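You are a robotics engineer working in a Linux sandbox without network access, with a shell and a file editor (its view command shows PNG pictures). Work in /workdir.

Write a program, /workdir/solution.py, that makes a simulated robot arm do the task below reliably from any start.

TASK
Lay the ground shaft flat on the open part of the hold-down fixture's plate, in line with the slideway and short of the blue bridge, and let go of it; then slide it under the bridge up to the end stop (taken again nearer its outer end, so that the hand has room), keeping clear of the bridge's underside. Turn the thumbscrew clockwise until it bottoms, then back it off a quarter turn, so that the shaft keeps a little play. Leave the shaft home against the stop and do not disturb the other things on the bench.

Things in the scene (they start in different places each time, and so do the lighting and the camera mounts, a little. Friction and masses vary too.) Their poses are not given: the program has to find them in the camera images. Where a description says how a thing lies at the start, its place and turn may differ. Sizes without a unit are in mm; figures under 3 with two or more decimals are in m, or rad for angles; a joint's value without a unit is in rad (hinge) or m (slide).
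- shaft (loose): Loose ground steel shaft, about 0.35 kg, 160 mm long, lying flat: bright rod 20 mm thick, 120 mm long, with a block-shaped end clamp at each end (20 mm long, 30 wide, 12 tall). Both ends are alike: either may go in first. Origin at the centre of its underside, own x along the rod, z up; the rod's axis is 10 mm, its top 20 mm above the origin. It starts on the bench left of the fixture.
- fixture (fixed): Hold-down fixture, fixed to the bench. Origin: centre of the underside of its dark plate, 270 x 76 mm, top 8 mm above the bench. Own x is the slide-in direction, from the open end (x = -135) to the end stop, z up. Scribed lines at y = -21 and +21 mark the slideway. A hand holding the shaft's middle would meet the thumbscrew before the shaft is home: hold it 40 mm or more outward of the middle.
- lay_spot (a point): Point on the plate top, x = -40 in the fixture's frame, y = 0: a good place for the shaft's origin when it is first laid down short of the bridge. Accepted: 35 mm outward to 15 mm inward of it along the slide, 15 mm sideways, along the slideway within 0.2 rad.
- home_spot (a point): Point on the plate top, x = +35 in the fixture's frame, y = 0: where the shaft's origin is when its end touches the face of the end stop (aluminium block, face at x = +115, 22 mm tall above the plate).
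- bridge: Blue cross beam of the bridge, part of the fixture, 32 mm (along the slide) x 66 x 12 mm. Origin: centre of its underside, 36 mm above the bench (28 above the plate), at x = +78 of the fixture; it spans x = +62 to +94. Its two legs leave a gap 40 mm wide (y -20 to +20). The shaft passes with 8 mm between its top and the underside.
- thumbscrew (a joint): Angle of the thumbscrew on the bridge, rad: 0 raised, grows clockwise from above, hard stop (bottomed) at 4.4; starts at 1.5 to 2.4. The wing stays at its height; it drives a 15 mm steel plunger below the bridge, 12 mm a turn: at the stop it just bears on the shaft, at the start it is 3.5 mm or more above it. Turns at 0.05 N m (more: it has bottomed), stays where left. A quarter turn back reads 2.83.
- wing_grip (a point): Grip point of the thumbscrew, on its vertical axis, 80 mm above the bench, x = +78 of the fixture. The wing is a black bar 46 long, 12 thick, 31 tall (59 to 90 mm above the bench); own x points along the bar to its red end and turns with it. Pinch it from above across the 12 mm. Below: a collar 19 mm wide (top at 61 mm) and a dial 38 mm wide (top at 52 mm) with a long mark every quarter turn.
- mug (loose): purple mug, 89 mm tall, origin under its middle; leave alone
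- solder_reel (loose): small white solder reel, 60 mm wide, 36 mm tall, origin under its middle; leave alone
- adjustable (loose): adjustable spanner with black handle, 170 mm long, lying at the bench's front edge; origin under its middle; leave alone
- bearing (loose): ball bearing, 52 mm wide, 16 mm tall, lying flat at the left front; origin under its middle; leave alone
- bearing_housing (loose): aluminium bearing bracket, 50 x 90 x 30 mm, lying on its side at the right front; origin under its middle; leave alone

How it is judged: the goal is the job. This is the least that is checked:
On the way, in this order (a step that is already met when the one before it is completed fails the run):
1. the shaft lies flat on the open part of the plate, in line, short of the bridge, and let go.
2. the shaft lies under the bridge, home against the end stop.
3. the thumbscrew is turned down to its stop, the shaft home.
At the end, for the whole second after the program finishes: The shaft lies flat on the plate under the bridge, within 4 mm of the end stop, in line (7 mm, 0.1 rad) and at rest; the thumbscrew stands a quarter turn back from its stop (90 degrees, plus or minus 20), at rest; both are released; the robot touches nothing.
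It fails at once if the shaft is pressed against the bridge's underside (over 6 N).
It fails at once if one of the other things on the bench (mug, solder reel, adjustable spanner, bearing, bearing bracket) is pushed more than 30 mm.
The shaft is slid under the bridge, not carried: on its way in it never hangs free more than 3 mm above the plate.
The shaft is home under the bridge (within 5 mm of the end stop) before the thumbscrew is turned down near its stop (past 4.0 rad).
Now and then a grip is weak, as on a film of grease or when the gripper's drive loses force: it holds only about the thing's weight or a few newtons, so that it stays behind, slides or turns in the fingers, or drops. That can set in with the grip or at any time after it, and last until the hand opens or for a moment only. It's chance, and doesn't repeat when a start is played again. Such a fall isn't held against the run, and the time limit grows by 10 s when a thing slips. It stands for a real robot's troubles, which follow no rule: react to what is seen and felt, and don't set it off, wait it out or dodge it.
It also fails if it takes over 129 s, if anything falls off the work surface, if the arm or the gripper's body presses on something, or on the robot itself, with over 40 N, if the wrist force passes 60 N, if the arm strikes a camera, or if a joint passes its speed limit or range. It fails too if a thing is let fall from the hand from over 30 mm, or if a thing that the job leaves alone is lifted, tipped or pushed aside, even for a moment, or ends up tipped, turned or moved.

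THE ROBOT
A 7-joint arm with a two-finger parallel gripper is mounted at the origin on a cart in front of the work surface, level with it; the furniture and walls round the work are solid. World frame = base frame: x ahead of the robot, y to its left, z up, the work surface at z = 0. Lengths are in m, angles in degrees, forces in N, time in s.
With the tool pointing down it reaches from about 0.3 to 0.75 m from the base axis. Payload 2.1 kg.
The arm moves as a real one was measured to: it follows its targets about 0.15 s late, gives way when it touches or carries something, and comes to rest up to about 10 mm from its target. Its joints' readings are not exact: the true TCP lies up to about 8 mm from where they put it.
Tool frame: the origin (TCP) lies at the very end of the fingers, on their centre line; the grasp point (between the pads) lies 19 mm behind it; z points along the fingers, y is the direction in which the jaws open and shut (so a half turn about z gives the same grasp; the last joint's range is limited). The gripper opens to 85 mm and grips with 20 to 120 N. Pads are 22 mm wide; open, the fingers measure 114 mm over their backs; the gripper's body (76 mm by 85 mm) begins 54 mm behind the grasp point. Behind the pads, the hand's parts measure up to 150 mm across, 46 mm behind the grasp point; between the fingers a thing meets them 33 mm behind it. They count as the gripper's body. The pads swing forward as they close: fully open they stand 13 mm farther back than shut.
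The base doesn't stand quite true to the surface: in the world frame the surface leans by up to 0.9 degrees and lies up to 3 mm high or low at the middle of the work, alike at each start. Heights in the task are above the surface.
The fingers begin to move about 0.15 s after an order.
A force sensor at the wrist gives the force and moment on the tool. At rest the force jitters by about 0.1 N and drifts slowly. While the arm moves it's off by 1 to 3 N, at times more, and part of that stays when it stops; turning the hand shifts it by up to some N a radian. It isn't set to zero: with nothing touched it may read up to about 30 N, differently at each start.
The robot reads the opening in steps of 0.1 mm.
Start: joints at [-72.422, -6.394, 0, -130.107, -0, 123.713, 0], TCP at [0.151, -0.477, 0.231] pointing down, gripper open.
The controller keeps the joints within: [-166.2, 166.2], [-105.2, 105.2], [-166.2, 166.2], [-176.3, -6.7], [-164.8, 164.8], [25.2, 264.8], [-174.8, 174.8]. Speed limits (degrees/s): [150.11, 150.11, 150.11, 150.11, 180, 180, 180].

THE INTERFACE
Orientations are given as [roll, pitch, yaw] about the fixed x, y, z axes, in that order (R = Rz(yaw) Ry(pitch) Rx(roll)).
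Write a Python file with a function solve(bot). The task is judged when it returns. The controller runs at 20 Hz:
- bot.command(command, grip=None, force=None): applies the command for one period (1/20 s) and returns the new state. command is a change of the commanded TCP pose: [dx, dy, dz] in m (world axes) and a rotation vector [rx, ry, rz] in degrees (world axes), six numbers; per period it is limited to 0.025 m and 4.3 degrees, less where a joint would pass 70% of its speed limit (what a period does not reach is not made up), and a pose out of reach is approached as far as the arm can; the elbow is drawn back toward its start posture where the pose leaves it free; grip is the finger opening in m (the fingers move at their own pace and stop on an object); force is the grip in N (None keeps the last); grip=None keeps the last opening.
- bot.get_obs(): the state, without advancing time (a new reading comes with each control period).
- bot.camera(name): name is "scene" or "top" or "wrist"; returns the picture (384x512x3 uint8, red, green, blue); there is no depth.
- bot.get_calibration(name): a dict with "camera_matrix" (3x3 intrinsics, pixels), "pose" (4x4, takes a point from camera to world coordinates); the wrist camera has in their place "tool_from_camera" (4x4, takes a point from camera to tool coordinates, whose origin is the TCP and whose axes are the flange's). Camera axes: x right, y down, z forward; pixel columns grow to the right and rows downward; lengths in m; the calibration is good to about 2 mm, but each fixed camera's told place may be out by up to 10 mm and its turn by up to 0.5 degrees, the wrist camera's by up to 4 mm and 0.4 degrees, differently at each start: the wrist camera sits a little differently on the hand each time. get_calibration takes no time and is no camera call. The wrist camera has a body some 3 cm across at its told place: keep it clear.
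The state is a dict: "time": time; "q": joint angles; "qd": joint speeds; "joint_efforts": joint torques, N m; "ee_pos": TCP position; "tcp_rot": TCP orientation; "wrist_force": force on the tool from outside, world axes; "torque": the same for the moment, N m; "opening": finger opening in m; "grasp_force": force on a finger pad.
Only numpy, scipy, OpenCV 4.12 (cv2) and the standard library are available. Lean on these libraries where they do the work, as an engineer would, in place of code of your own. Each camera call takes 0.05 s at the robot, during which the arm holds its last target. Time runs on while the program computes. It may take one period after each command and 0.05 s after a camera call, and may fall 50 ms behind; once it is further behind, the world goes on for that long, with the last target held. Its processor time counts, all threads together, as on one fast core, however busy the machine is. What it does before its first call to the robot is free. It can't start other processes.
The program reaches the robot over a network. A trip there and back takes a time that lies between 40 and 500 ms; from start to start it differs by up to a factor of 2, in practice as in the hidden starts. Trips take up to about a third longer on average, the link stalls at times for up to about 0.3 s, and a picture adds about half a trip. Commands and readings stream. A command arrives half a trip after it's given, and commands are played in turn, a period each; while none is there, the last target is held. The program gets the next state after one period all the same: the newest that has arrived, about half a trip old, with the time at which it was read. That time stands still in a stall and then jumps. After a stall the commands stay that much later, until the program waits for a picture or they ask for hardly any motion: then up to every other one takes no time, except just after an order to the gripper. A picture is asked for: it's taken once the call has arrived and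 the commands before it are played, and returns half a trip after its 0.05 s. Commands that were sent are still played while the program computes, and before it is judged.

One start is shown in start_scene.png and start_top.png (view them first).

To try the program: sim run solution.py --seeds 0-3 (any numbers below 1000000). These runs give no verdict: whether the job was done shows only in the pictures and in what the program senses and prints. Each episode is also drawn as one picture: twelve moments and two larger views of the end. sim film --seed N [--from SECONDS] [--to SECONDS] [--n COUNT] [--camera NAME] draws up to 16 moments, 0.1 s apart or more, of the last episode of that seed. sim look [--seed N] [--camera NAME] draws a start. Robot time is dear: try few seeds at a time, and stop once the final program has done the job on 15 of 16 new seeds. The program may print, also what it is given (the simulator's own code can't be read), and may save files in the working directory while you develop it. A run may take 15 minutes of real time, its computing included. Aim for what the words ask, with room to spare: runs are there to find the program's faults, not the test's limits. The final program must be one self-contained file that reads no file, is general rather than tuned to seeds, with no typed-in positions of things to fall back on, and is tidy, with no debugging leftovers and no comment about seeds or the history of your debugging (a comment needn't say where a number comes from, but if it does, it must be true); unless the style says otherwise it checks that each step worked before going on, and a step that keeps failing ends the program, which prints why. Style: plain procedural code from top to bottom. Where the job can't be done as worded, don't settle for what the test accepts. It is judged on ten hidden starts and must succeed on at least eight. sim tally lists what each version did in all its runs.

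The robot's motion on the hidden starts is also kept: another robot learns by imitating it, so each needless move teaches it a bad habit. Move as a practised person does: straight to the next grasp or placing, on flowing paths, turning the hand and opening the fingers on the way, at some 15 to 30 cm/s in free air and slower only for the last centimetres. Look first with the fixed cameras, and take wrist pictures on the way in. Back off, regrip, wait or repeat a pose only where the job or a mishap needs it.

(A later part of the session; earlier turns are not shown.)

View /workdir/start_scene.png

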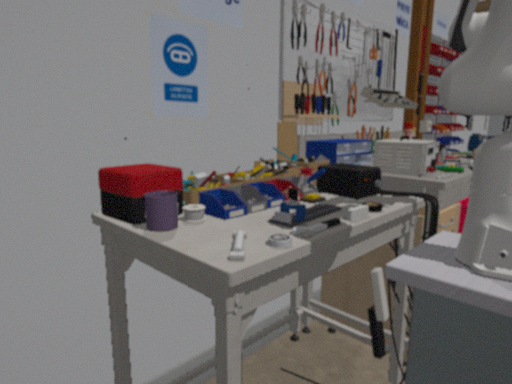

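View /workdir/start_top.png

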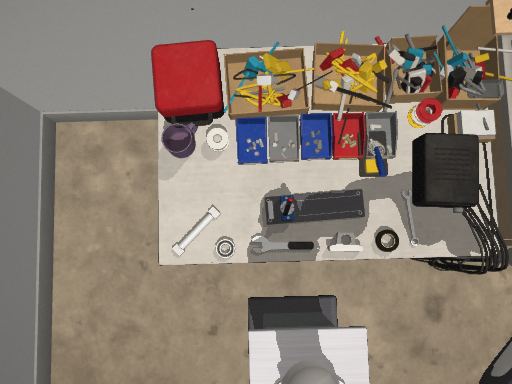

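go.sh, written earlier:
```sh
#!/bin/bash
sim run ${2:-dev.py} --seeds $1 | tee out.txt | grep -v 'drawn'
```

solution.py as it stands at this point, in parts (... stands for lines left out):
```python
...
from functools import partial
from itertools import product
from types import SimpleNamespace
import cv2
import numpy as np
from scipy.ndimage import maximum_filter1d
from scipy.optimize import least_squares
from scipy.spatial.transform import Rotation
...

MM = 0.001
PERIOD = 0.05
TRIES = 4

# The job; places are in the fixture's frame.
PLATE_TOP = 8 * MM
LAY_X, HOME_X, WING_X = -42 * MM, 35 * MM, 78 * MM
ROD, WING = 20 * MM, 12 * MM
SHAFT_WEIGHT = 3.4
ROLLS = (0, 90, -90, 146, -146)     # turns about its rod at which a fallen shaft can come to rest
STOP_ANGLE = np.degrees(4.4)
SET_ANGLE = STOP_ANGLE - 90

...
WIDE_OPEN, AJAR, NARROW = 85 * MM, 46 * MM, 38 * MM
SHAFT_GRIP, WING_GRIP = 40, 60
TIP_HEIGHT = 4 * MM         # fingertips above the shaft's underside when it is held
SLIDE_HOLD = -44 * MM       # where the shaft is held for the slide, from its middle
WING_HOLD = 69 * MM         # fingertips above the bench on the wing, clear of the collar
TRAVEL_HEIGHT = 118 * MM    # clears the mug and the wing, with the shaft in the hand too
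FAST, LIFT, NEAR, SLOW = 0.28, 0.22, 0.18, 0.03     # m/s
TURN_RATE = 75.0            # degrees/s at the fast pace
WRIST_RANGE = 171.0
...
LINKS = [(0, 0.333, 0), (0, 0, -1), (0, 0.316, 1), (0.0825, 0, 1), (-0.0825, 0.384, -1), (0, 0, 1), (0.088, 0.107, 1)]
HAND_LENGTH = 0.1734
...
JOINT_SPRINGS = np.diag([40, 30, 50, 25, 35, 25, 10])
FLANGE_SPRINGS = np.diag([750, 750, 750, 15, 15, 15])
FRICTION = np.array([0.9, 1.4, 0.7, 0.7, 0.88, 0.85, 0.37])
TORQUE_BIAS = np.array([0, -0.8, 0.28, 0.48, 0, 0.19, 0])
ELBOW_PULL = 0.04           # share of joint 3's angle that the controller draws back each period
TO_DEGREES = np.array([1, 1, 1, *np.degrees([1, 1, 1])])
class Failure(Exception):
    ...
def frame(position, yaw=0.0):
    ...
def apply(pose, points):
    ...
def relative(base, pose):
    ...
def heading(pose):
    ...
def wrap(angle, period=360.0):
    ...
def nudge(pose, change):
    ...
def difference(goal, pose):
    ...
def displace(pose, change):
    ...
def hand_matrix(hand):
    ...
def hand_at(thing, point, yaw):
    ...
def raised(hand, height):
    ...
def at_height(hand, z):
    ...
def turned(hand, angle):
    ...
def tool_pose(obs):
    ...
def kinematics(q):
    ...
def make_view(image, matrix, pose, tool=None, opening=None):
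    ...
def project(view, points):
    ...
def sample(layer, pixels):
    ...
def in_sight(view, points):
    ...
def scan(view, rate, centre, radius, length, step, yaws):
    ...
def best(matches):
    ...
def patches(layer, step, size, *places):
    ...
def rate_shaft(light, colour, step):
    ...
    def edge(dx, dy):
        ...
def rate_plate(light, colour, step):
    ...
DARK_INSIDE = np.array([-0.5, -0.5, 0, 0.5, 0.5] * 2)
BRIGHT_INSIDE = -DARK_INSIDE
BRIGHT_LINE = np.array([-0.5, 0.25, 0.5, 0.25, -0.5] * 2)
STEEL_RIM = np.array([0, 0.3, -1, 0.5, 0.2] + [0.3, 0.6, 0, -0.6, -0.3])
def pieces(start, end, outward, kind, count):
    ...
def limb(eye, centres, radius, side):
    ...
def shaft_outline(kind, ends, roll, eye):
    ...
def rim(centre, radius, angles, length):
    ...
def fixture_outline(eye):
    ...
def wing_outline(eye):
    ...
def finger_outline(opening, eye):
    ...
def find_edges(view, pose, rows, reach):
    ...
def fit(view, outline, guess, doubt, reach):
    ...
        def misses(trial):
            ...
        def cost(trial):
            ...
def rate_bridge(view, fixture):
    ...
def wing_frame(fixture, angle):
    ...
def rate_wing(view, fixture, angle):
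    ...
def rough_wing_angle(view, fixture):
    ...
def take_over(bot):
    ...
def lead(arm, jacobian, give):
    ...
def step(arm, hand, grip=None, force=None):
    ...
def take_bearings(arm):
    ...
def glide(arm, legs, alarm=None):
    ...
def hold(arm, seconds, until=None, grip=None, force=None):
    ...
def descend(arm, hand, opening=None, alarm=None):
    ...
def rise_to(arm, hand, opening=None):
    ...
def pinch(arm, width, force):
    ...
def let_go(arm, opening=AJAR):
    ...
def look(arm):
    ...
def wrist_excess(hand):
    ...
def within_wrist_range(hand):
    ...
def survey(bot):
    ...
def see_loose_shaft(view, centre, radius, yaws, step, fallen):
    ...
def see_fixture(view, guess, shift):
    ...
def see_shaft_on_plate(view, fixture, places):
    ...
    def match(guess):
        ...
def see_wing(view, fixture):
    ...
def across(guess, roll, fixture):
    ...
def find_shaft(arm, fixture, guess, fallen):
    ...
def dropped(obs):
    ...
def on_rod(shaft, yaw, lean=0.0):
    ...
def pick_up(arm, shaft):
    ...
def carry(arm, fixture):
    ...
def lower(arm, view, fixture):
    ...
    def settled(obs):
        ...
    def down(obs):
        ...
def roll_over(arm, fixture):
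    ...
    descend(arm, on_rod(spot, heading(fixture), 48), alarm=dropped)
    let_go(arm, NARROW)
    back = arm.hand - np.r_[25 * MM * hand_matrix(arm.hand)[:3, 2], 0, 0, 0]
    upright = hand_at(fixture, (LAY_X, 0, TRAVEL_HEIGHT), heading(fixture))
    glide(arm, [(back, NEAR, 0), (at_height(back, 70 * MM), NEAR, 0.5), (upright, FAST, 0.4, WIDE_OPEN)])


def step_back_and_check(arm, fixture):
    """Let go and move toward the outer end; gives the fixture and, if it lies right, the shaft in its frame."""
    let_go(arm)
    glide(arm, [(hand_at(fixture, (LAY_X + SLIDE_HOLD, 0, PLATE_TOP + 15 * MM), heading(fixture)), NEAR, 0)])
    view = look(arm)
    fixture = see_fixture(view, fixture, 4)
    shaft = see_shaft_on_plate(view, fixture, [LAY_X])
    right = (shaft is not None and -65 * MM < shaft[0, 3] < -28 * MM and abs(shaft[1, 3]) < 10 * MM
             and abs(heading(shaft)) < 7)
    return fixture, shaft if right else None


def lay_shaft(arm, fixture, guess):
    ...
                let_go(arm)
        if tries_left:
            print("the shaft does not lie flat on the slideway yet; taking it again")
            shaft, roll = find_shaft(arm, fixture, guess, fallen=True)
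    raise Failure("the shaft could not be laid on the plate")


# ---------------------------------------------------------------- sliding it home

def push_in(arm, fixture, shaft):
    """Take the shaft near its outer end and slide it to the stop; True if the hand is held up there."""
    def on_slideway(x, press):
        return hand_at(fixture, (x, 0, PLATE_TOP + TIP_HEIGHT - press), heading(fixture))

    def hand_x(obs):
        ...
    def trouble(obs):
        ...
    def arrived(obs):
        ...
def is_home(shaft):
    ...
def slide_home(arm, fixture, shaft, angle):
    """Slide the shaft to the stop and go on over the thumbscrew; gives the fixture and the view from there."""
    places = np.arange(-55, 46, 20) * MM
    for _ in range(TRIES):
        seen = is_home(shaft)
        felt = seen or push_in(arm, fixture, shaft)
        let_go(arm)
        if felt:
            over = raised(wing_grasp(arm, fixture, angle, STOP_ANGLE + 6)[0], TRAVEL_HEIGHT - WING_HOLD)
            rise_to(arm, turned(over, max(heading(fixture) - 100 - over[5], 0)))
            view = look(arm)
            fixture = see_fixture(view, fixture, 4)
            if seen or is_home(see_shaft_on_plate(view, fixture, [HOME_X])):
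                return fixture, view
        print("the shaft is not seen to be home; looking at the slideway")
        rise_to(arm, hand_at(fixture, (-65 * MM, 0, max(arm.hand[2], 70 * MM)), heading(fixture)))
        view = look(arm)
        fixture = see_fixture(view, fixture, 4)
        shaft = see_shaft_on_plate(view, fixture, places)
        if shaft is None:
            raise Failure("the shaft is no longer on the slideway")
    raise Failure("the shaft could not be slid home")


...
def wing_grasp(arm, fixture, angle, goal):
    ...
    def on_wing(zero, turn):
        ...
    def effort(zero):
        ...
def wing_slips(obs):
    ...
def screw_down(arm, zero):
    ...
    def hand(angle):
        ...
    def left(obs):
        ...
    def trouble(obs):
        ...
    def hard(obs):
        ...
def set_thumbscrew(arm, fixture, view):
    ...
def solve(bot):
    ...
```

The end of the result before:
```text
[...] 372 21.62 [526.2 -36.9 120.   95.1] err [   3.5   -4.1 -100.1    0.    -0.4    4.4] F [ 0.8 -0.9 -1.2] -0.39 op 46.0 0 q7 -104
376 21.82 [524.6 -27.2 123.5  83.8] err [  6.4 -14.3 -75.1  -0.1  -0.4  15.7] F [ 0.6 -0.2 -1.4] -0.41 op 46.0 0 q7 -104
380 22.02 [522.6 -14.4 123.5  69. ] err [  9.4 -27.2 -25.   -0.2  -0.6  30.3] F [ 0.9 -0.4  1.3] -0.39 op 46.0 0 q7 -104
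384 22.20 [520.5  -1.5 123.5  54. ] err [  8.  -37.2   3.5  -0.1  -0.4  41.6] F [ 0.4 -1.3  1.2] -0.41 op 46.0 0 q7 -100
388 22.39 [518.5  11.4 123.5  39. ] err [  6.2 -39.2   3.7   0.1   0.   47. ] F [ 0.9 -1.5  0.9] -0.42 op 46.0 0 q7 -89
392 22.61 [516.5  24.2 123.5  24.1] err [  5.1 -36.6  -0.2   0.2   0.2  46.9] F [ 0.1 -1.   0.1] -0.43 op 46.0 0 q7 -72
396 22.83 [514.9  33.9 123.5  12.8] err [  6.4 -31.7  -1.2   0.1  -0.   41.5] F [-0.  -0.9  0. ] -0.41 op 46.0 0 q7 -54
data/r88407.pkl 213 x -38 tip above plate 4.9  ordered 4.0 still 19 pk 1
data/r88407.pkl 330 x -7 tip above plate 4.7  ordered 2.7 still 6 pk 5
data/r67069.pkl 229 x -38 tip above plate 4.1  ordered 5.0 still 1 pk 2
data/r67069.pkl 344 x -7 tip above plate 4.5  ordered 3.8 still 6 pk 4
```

```bash
cd /workdir && python3 - <<'E'
import pickle
from solution import *
np.set_printoptions(precision=1,suppress=True,linewidth=200)
L,F,I=pickle.load(open('data/r67069.pkl','rb'))
t=cv2.resize(I[0][0][120:280,250:463,::-1],(512,384),interpolation=cv2.INTER_CUBIC)
cv2.imwrite('m2.png',np.hstack([I[3][0][...,::-1],I[4][0][...,::-1],t]))
for k in (3,4):print(I[k][1][1][:3,3]*1e3)
print(I[2][1][1][:3,3],I[1][1][1][:3,3])
E
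sim film --seed 405 --from 15 --to 19 --n 4 --camera scene
```

```text
[ 549.4 -168.7  216.5]
[ 547.7 -205.7  170. ]
[0.4 0.3 0.3] [-0.1 -0.  -0.1]
picture: /workdir/pics/part_4_405.png
```

View /workdir/m2.png

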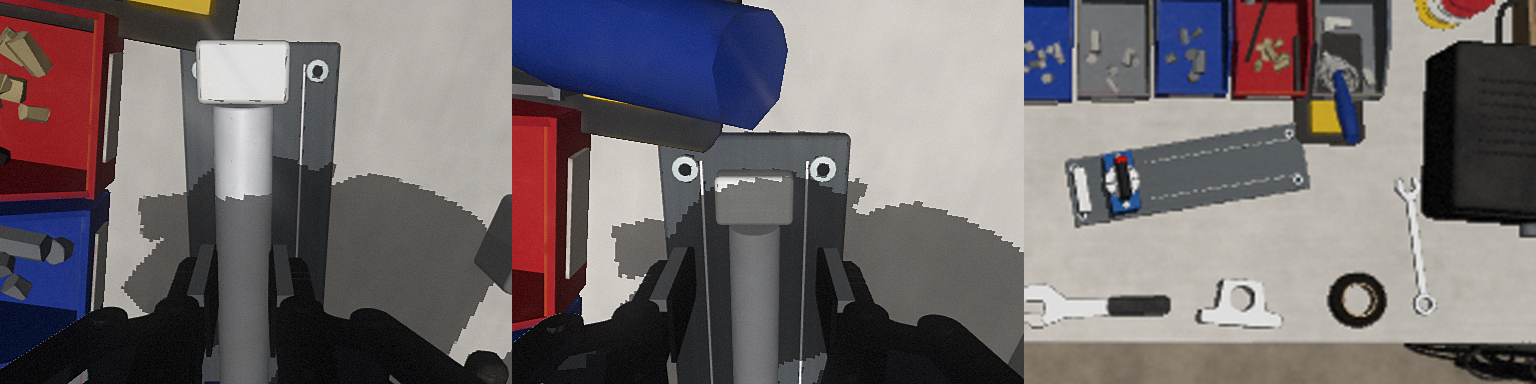

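```bash
cd /workdir && python3 - <<'E'
import pickle
from solution import *
np.set_printoptions(precision=1,suppress=True,linewidth=200)
L,F,I=pickle.load(open('data/r67069.pkl','rb'))
vt=make_view(I[0][0],*I[0][1]);vw=make_view(I[4][0],*I[4][1])
off=np.array([526.7-519.3,-39.5+53.1,4.5])*MM
r=least_squares(lambda p:np.r_[project(vt,(p-off)[None])[0]-(386.4,177.5),(project(vw,p[None])[0]-(238,68))*.2],[.55,-.22,.1]);p=r.x
d=np.linalg.norm(p-vw.pose[:3,3]);print(p*1e3,r.fun,'dist',d*1e3,'diam',d*120/411*1e3*.95)
M=relative(vw.tool,vw.pose);C=np.array([(tool_pose(l[2])@M)[:3,3] for l in L]);D=np.linalg.norm(C-p,axis=1);k=D.argmin();print(k,C[k]*1e3,D[k]*1e3,M[:3,3]*1e3)
T=np.array([l[2]['ee_pos'] for l in L]);print('tcp at that time',T[k]*1e3)
# fixture range over the saved starts
K,P=I[0][1][:2]
class B:
    def get_calibration(s,n): return dict(camera_matrix=K,pose=P)
    def camera(s,n): return s.im
o=[]
for n in range(1,123):
    if n in(9,10):continue
    b=B();b.im=cv2.imread(f'pics/look_{n}.png')[...,::-1].copy();f=survey(b)[0];o.append(apply(f,(-.086,0,0))+off)
o=np.array(o)*1e3;print(o.min(0),o.max(0))
E
```

```text
[ 549.4 -203.   117.9] [ 0.3  0.7 -0.2  0. ] dist 52.18917717705201 diam 14.475830165897639
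288 [ 548.8 -203.4  157.2] 39.3301998192472 [ -79.9   -4.1 -141.5]
tcp at that time [ 540.1 -123.3   16. ]
[ 465.1 -194.     4.2] [578.3  64.4   4.8]
```

```bash
cd /workdir && cat > t18.py <<'E'
import pickle
from solution import *
L,F,I=pickle.load(open('data/r67069.pkl','rb'));K,P=I[0][1][:2]
class B:
    def get_calibration(s,n): return dict(camera_matrix=K,pose=P)
    def camera(s,n): return s.im
o=[]
for n in range(1,123):
    if n in(9,10):continue
    b=B();b.im=cv2.imread(f'pics/look_{n}.png')[...,::-1].copy();f=survey(b)[0]
    st=1.2*MM;g=np.array([[-st,0,.04],[0,st,-.12],[0,0,.115],[0,0,1]])
    c=cv2.warpPerspective(b.im[...,::-1].copy(),K@np.linalg.inv(P)[:3]@f@g,(250,200),flags=cv2.INTER_LINEAR|cv2.WARP_INVERSE_MAP)
    px=lambda x,y:(int((.04-x*MM)/st),int((y*MM+.12)/st))
    m=(c[...,0].astype(int)>1.7*c[...,2].astype(int)+8)&(c[...,0]>40);m[:,:px(-70,0)[0]]=0
    yy,xx=np.nonzero(m);X=40-xx*1.2;Y=yy*1.2-120
    d=np.hypot(np.maximum(abs(X+86)-38,0),np.maximum(abs(Y)-43,0)).min() if len(X) else 999
    cv2.rectangle(c,px(-48,-43),px(-124,43),(0,0,255));cv2.circle(c,px(-166,0),13,(0,255,0));cv2.putText(c,f'{n} {d:.0f}',(2,195),0,.5,(0,0,255))
    o.append((d,n,c))
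o.sort(key=lambda a:a[0]);print([(round(a[0]),a[1]) for a in o[:40]])
cv2.imwrite('m.png',np.vstack([np.hstack([a[2] for a in o[i:i+6]]) for i in range(0,24,6)]))
E
python3 t18.py
```

```text
[(0, 75), (0, 79), (0, 80), (0, 86), (0, 117), (1, 26), (6, 83), (7, 40), (7, 92), (8, 58), (8, 89), (9, 98), (9, 108), (9, 53), (10, 33), (10, 90), (10, 61), (11, 82), (11, 122), (12, 63), (13, 56), (13, 87), (13, 100), (13, 110), (14, 45), (15, 34), (15, 29), (15, 52), (16, 38), (16, 55), (16, 119), (17, 23), (18, 115), (18, 69), (18, 64), (18, 91), (18, 62), (19, 51), (21, 39), (21, 68)]
```

View /workdir/m.png

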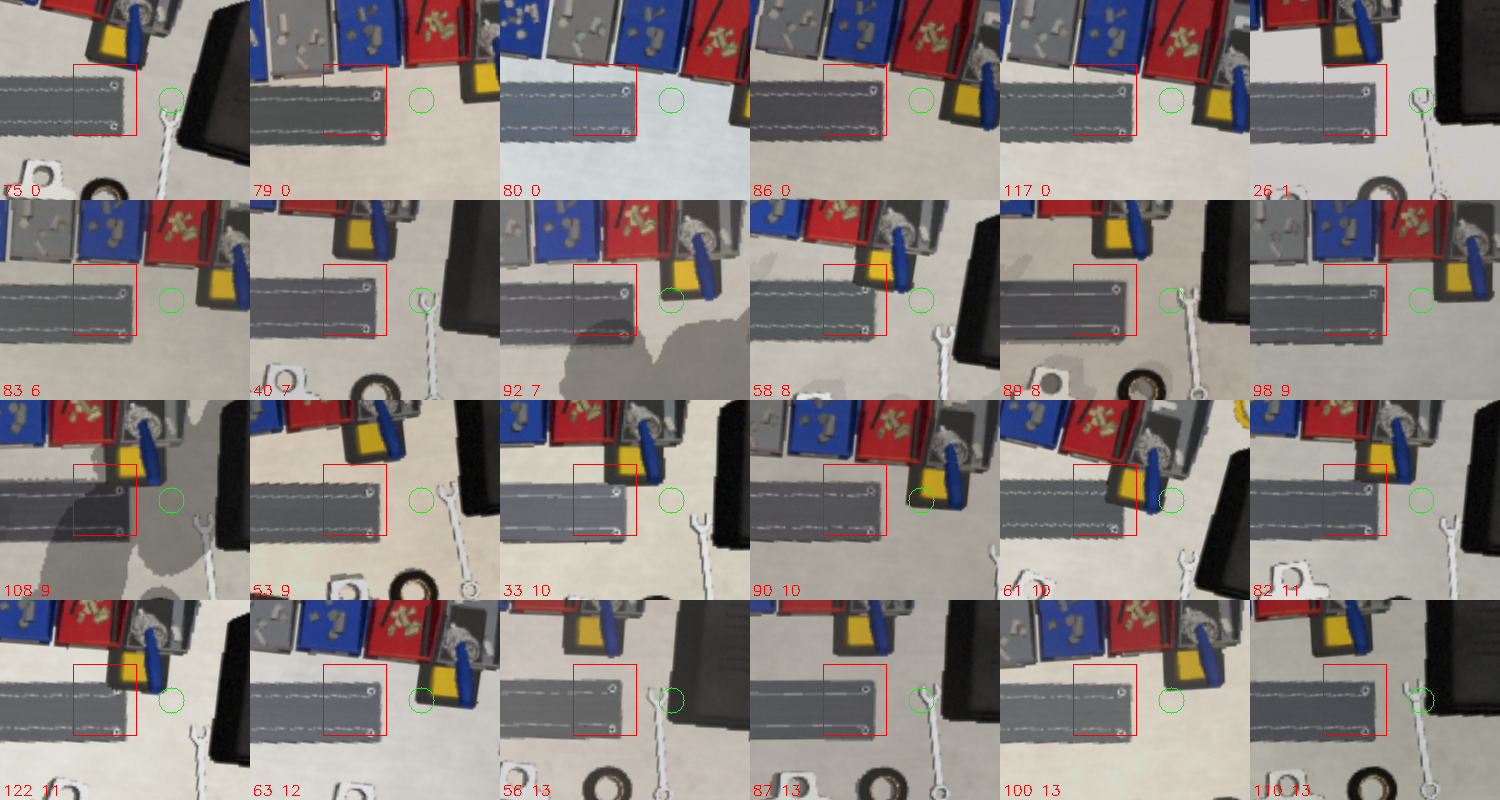

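```bash
cd /workdir && for s in 73 24 59; do sim run solution.py --seeds $s | grep -v '1 run'; done
```

```text
seed 73: ran (33.14 s, 0.8 s of it while the program computed)
  peaks (forces smoothed over 0.04 s; joint_speed as a share of its limit): {'wrist_N': 12.36, 'joint_speed': 0.41}
  printed:
    done: the shaft is home and the thumbscrew stands 90 degrees back from its stop
seed 73 drawn, picture: /workdir/pics/film_52_73.png
seed 24: ran (33.31 s, 1.16 s of it while the program computed)
  peaks (forces smoothed over 0.04 s; joint_speed as a share of its limit): {'wrist_N': 12.89, 'joint_speed': 0.4}
  printed:
    done: the shaft is home and the thumbscrew stands 90 degrees back from its stop
seed 24 drawn, picture: /workdir/pics/film_53_24.png
seed 59: ran (71.82 s, 6.54 s of it while the program computed)
  peaks (forces smoothed over 0.04 s; joint_speed as a share of its limit): {'wrist_N': 12.69, 'joint_speed': 0.49}
  printed:
    the shaft does not lie flat on the slideway yet; taking it again
    the shaft does not lie flat on the slideway yet; taking it again
    the shaft does not lie flat on the slideway yet; taking it again
    the shaft does not lie flat on the slideway yet; taking it again
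    the shaft does not lie flat on the slideway yet; taking it again
    stopped: the shaft could not be laid on the plate
seed 59 drawn, picture: /workdir/pics/film_54_59.png
```

```bash
cd /workdir && sim film --seed 59 --from 9 --to 26 --n 16 --camera wrist; sim tally | tail -1
```

```text
picture: /workdir/pics/part_5_59.png
version 21, dev.py: 2 runs, on seeds 405,409; peak wrist force 12 N, highest fall 0 mm, largest shift of a thing to be left alone 0 mm
```

View /workdir/pics/part_5_59.png

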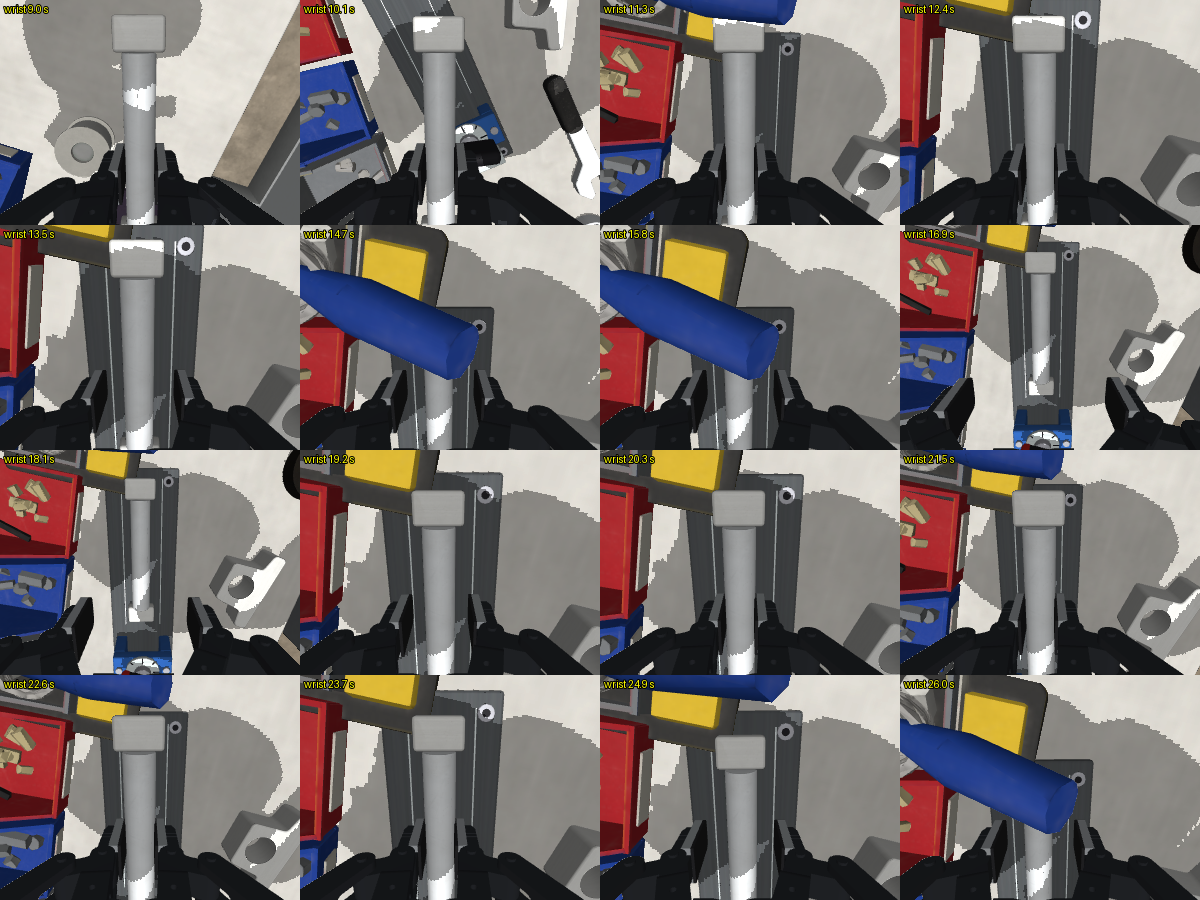

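```bash
cd /workdir && python3 - <<'E'
s=open('solution.py').read()
s=s.replace("LAY_X, HOME_X, WING_X = -42 * MM","LAY_X, HOME_X, WING_X = -38 * MM")
s=s.replace("(-65 * MM, 0, max(arm.hand[2], 70 * MM))","(LAY_X - 14 * MM, 0, max(arm.hand[2], 70 * MM))")
old=s[s.index("def step_back_and_check"):s.index("# ---------------------------------------------------------------- sliding it home")]
new='''def step_back_and_look(arm, fixture):
    """Let go and set off toward the outer end; gives the fixture and the shaft in its frame, if it is seen.

    The picture is taken with the camera still over the plate, where nothing on the bench hides the shaft.
    """
    let_go(arm)
    glide(arm, [(hand_at(fixture, (LAY_X - 15 * MM, 0, PLATE_TOP + 15 * MM), heading(fixture)), NEAR, 0)])
    view = look(arm)
    fixture = see_fixture(view, fixture, 4)
    return fixture, see_shaft_on_plate(view, fixture, [LAY_X])


def is_laid(shaft):
    if shaft is None:
        return False
    x, y, z = shaft[:3, 3]
    flat = abs(z - PLATE_TOP) < 4 * MM and abs(shaft[2, 0]) < 0.04
    return flat and -65 * MM < x < -28 * MM and abs(y) < 10 * MM and abs(heading(shaft)) < 7


def lay_shaft(arm, fixture, guess):
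    """Lay the shaft on the slideway and let go; gives the fixture's pose and the shaft's in its frame."""
    shaft, roll = find_shaft(arm, fixture, guess, fallen=False)
    top_camera_error = shaft[:3, 3] - guess[:3, 3]
    if np.linalg.norm(top_camera_error) < 50 * MM:
        fixture = frame(top_camera_error) @ fixture
    for _ in range(TRIES + 1):
        set_down = False
        if pick_up(arm, shaft) and carry(arm, fixture):
            view = look(arm)
            fixture = see_fixture(view, fixture, 12)
            if roll:
                roll_over(arm, fixture)
                set_down = True
            elif lower(arm, view, fixture):
                fixture, laid = step_back_and_look(arm, fixture)
                if is_laid(laid):
                    return fixture, laid
                set_down = True
        print("the shaft is not seen to lie on the slideway; looking for it")
        if set_down:
            guess = fixture @ frame((LAY_X, 0, PLATE_TOP))
        else:
            guess = frame((*arm.obs["ee_pos"][:2], fixture[2, 3]), arm.obs["tcp_rot"][2])
            arm.load = 0.0
            if arm.hand[2] < 50 * MM:
                let_go(arm)
        shaft, roll = find_shaft(arm, fixture, guess, fallen=True)
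        if set_down and not roll and is_laid(relative(fixture, shaft)):
            return fixture, relative(fixture, shaft)
    raise Failure("the shaft could not be laid on the plate")


'''
s=s.replace(old,new)
open('solution.py','w').write(s)
E
cat solution.py wrap.py > dev.py; ./go.sh 59; t=$(grep -o 'tag [0-9]*' out.txt | cut -d' ' -f2); python3 rep.py $t 4 200 330
```

```text
seed 59: ran (33.47 s, 0.66 s of it while the program computed)
  peaks (forces smoothed over 0.04 s; joint_speed as a share of its limit): {'wrist_N': 9.78, 'joint_speed': 0.49}
  printed:
    found 0 [0.4953 0.2983 0.0074] 77
    done: the shaft is home and the thumbscrew stands 90 degrees back from its stop
    tag 94470
1 run
0 0 fixture  q=0.91 [519.8 -66.2  -0. ] [ -0.   -0.  101.7] moved [-4.8 -1.1 -0. ]
1 77 finger_  q=1.00 [-0.8  0.   0.2] [-0.   0.  -0.1] moved [-0.8  0.   0.2]
2 77 shaft_o 0 q=1.00 [495.3 298.3   7.4] [ 0.  -0.2 16.7] moved [-1.8 -0.4 -0.6]
3 183 fixture  q=0.81 [531.2 -60.4   4.2] [ -0.   -0.  101.2] moved [-3.5  0.2 -3.2]
3 183 shaft_o 0 q=1.00 [ 542.6 -107.2   69.1] [ -0.1   0.4 101.3] moved [-1.7  0.1 -2.3]
4 236 fixture  q=0.76 [530.6 -59.8   4.7] [ -0.   -0.2 101.3] moved [0.7 0.4 0.4]
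4 236 shaft_o 0 q=1.00 [539.3 -98.4  13.6] [ -0.   -0.1 101.3] moved [-1.5 -1.   1. ]
5 390 fixture  q=0.93 [529.6 -60.3   4.1] [ -0.1   0.  101.3] moved [-0.3  1.1 -0.6]
5 390 shaft_o 0 q=1.00 [523.8 -27.3  12. ] [ -0.1   0.  101.4] moved [-1.5 -0.8 -0.1]
5 390 wing_ou  q=1.00 [514.4  16.4   4.1] [ 0.  -0.1 -6.2] moved [-0.   0.2 -0. ]
6 565 fixture  q=0.91 [528.7 -59.9   4.6] [ -0.3   0.2 101.3] moved [-7.5  0.8  0.5]
6 565 wing_ou  q=1.00 [513.4  16.6   4.3] [  0.2  -0.3 -61.1] moved [-0.   0.1 -0. ]
grip 114 7.0 err(tool) [-0.7  0.5 -1.3  0.1 -0.  -0.1] dF [ 0.1 -0.1 -1.5] op 18.2
free 215 12.8 err(tool) [-0.7  0.4 -4.3 -0.2 -0.2 -0. ] dF [ 0.2  0.2 -0.9] op 19.7
grip 272 16.2 err(tool) [-0.6 -0.4 -0.5 -0.1  0.1  0.1] dF [ 0.4 -0.  -0.3] op 18.4
free 332 19.3 err(tool) [-6.8  0.4  0.4 -0.2 -0.2  0. ] dF [ 0.8 -5.2 -0.9] op 18.4
grip 423 24.4 err(tool) [-1.6 -0.2 -0.5  0.2  0.1  0. ] dF [ 3.2 -1.2 -5.8] op 10.8
free 542 30.3 err(tool) [-2.3 -0.3 -0.7  0.3 -0.1  0.5] dF [-2.   0.4  2.8] op 10.8
200 12.02 [538.2 -96.1  17.  101.3] err [-4.5  2.2 10.1  0.1  0.4  0.3] F [-2.4 -1.1 -5.9] 0.15 op 18.2 41 q7 -113
204 12.22 [538.2 -96.1  16.3 101.3] err [-0.2  0.6  5.6 -0.1 -0.3  0.1] F [-1.6 -1.9 -1.5] 0.14 op 18.2 41 q7 -113
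208 12.42 [538.2 -96.1  16.3 101.3] err [ 0.3 -0.5  4.9 -0.1 -0.3  0. ] F [-2.  -1.4 -0.7] 0.16 op 18.2 41 q7 -113
212 12.63 [538.2 -96.1  16.3 101.3] err [ 0.6 -0.6  4.4 -0.1 -0.2  0. ] F [-2.3 -1.9  0.2] 0.12 op 18.2 41 q7 -113
216 12.81 [538.2 -96.1  16.3 101.3] err [ 0.2 -0.6  3.7 -0.1 -0.2  0. ] F [-1.6 -2.3  0.2] 0.16 op 31.5 0 q7 -113
220 13.01 [538.7 -98.2  17.8 101.3] err [-1.1  1.5  0.5 -0.1 -0.   0. ] F [-1.5 -2.2  0. ] 0.16 op 46.0 0 q7 -113
224 13.23 [ 540.7 -108.2   24.5  101.3] err [-3.2 11.6 -6.9 -0.1  0.   0. ] F [-1.7 -2.2  0.1] 0.16 op 46.0 0 q7 -113
228 13.43 [ 541.5 -112.4   27.3  101.3] err [-3.6 15.6 -9.5 -0.  -0.  -0. ] F [-1.2 -1.8 -0.1] 0.17 op 46.0 0 q7 -113
232 13.62 [ 541.5 -112.4   27.3  101.3] err [-0.7  8.7 -6.6 -0.1 -0.3 -0.3] F [-1.5 -1.9 -0.4] 0.16 op 46.0 0 q7 -113
--- picture
236 14.43 [ 542.1 -112.5   28.6  101.4] err [-0.1  0.2 -0.   0.   0.  -0. ] F [-1.6 -2.2  0.1] 0.15 op 46.0 0 q7 -114
240 14.67 [ 544.1 -124.6   28.6  101.4] err [-2.1 12.3  0.   0.   0.   0.1] F [-1.6 -2.2  0.1] 0.16 op 46.0 0 q7 -114
244 14.85 [ 546.7 -140.5   28.4  101.3] err [-4.7 28.1  0.2  0.1  0.   0.1] F [-1.5 -2.   0.1] 0.16 op 46.0 0 q7 -114
248 15.07 [ 547.  -141.9   24.7  101.3] err [-3.9 20.7  5.8  0.1 -0.1 -0.4] F [-1.5 -1.5 -0.5] 0.16 op 46.0 0 q7 -115
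252 15.25 [ 547.  -141.9   18.9  101.3] err [-2.4  0.8 12.3  0.1 -0.2 -0.5] F [-1.6 -3.8 -0.3] 0.17 op 46.0 0 q7 -117
256 15.44 [ 547.  -141.9   16.5  101.3] err [-1.3 -3.3 11.3  0.1 -0.1 -0.4] F [-1.6 -2.5  0. ] 0.16 op 46.0 0 q7 -117
260 15.68 [ 547.  -141.9   16.4  101.3] err [-1.3 -0.2  5.1  0.2  0.1 -0.1] F [-2.  -1.9  0.4] 0.16 op 46.0 0 q7 -117
264 15.88 [ 547.  -141.9   16.4  101.3] err [-1.  -0.4  0.8  0.2  0.  -0.1] F [-1.4 -2.1 -0.2] 0.15 op 46.0 0 q7 -117
268 16.07 [ 547.  -141.9   16.4  101.3] err [-0.3 -0.6  0.5  0.2 -0.  -0.1] F [-1.4 -2.   0.1] 0.15 op 38.8 0 q7 -117
272 16.23 [ 547.  -141.9   16.4  101.3] err [ 0.4 -0.8  0.9  0.1 -0.1 -0.1] F [-2.1 -1.9  0.6] 0.19 op 18.4 41 q7 -117
276 16.41 [ 547.  -141.9   16.4  101.3] err [ 0.6 -0.8  0.9  0.1 -0.1 -0.1] F [-1.8 -1.8  0.4] 0.17 op 18.4 41 q7 -117
280 16.67 [ 546.8 -141.    16.4  101.3] err [ 0.7 -1.8  0.9  0.1 -0.1 -0.1] F [-1.9 -2.   0.4] 0.17 op 18.4 41 q7 -117
284 16.88 [ 545.6 -135.2   16.4  101.3] err [ 1.9 -7.5  1.   0.1 -0.1 -0.1] F [-1.8 -2.1  0.4] 0.18 op 18.4 41 q7 -117
288 17.08 [ 543.5 -124.5   16.2  101.3] err [  4.  -18.1   1.1   0.1  -0.1  -0.1] F [-2.  -2.6  0.5] 0.17 op 18.4 41 q7 -117
292 17.27 [ 541.2 -113.    16.1  101.3] err [  6.5 -27.7   1.1   0.1  -0.1  -0.1] F [-1.4 -3.6  1.4] 0.17 op 18.4 41 q7 -117
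296 17.48 [ 538.9 -101.4   16.   101.3] err [  7.3 -29.    1.2   0.1  -0.   -0. ] F [-1.6 -3.3  0.9] 0.15 op 18.4 41 q7 -115
300 17.68 [536.6 -89.9  15.8 101.3] err [  5.9 -27.2  -1.6   0.2   0.2   0. ] F [-1.2 -2.7 -0.8] 0.16 op 18.4 41 q7 -114
304 17.87 [534.4 -79.1  15.7 101.3] err [  6.  -27.4  -1.3   0.2   0.2  -0. ] F [-1.6 -2.7 -1. ] 0.17 op 18.4 41 q7 -113
308 18.08 [532.7 -70.3  15.7 101.3] err [  5.1 -23.6  -1.4   0.2   0.2  -0. ] F [-1.3 -2.6 -0.8] 0.15 op 18.4 41 q7 -112
312 18.27 [531.5 -64.6  15.7 101.3] err [  4.  -18.5  -1.4   0.2   0.2  -0. ] F [-1.4 -2.7 -0.8] 0.16 op 18.4 41 q7 -111
316 18.45 [531.  -61.9  15.7 101.3] err [  2.7 -12.5  -1.4   0.2   0.2  -0. ] F [-1.6 -2.7 -1.1] 0.16 op 18.4 41 q7 -110
320 18.68 [531.  -61.7  15.7 101.3] err [ 1.7 -6.7 -0.9  0.   0.  -0. ] F [-0.8 -4.9 -0.8] 0.20 op 18.4 41 q7 -109
324 18.86 [531.  -61.7  15.7 101.3] err [ 1.6 -6.7 -0.5 -0.1 -0.1 -0.1] F [-0.5 -7.  -0.9] 0.22 op 18.4 41 q7 -108
328 19.07 [531.  -61.7  15.7 101.3] err [ 1.7 -6.6 -0.4 -0.1 -0.2 -0. ] F [-0.5 -7.4 -1. ] 0.23 op 18.4 41 q7 -108
```

View /workdir/m.png

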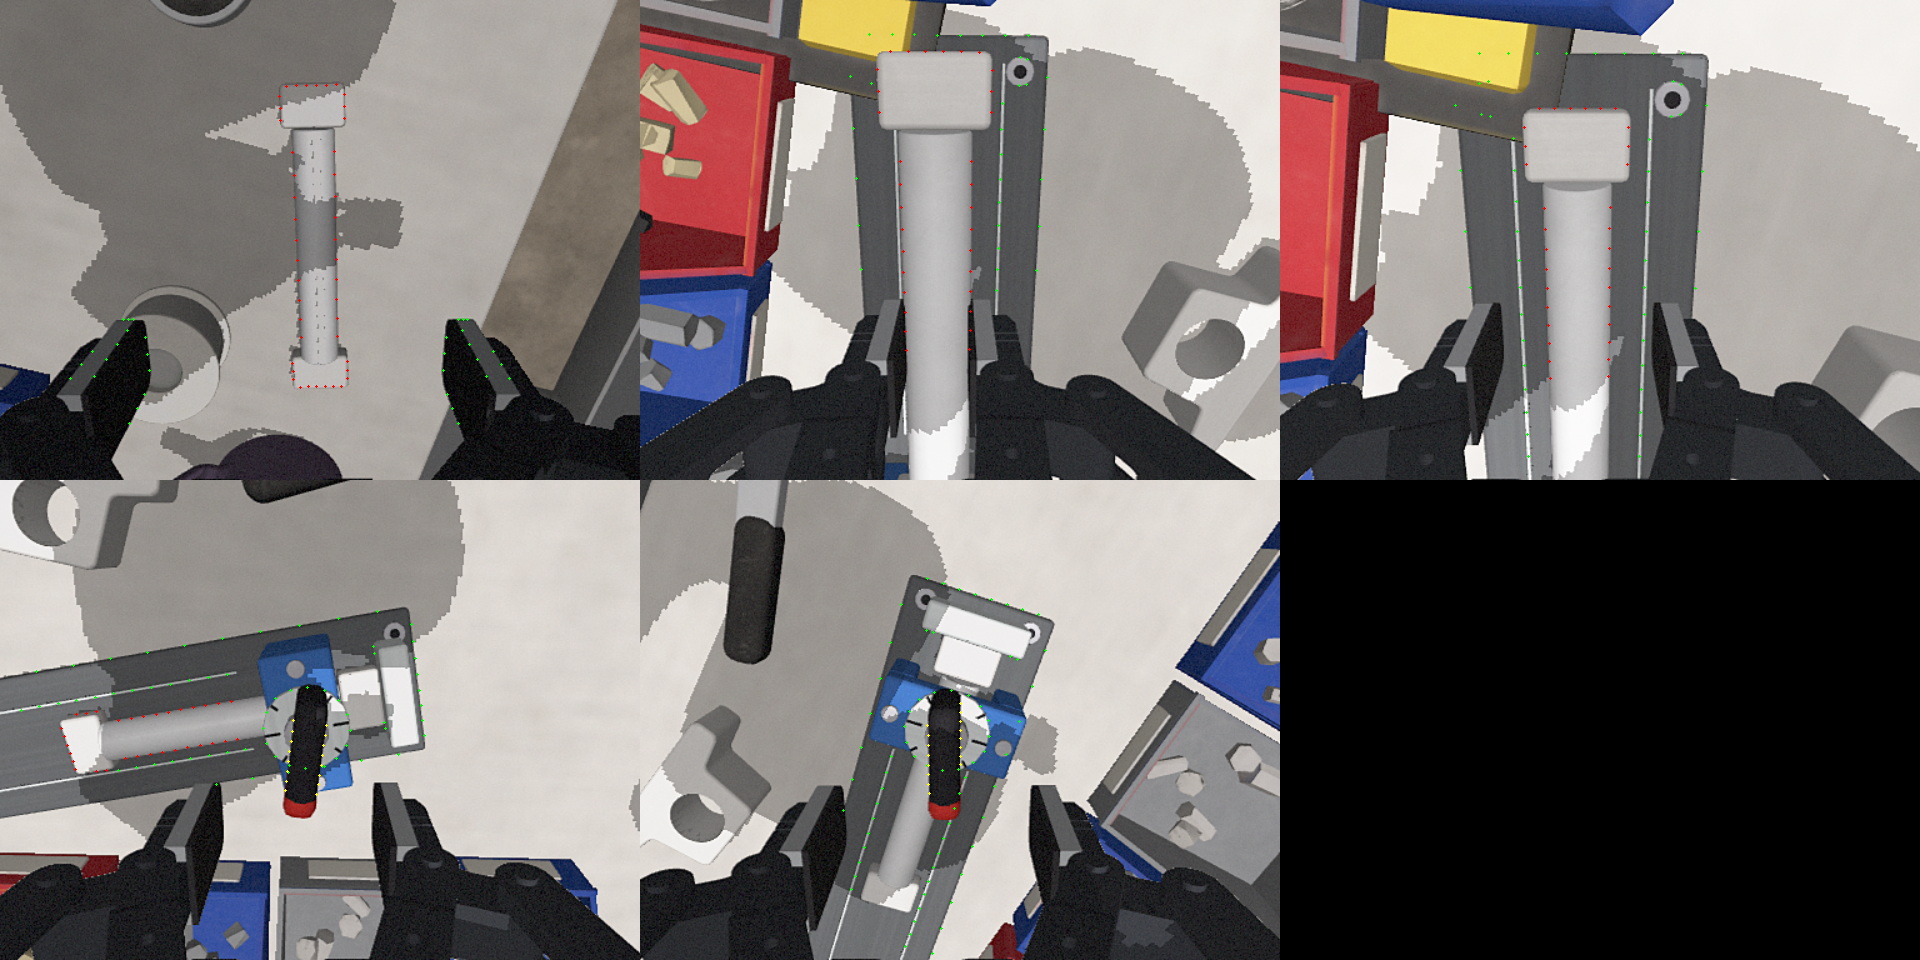

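```bash
cd /workdir && sed -i 's/LAY_X, HOME_X, WING_X = -38 \* MM/LAY_X, HOME_X, WING_X = -35 * MM/' solution.py && awk 'length>120{print FNR": "length}' solution.py; for s in 56 68 102 120; do sim run solution.py --seeds $s | grep -v '1 run'; done
```

```text
seed 56: ran (35.14 s, 1.12 s of it while the program computed)
  peaks (forces smoothed over 0.04 s; joint_speed as a share of its limit): {'wrist_N': 9.18, 'joint_speed': 0.56}
  printed:
    done: the shaft is home and the thumbscrew stands 90 degrees back from its stop
seed 56 drawn, picture: /workdir/pics/film_56_56.png
seed 68: ran (32.77 s, 1.34 s of it while the program computed)
  peaks (forces smoothed over 0.04 s; joint_speed as a share of its limit): {'wrist_N': 8.21, 'joint_speed': 0.59}
  printed:
    done: the shaft is home and the thumbscrew stands 89 degrees back from its stop
seed 68 drawn, picture: /workdir/pics/film_57_68.png
seed 102: ran (32.32 s, 0.72 s of it while the program computed)
  peaks (forces smoothed over 0.04 s; joint_speed as a share of its limit): {'wrist_N': 13.01, 'joint_speed': 0.41}
  printed:
    done: the shaft is home and the thumbscrew stands 90 degrees back from its stop
seed 102 drawn, picture: /workdir/pics/film_58_102.png
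seed 120: ran (32.11 s, 0.78 s of it while the program computed)
  peaks (forces smoothed over 0.04 s; joint_speed as a share of its limit): {'wrist_N': 10.5, 'joint_speed': 0.4}
  printed:
    done: the shaft is home and the thumbscrew stands 90 degrees back from its stop
seed 120 drawn, picture: /workdir/pics/film_59_120.png
```

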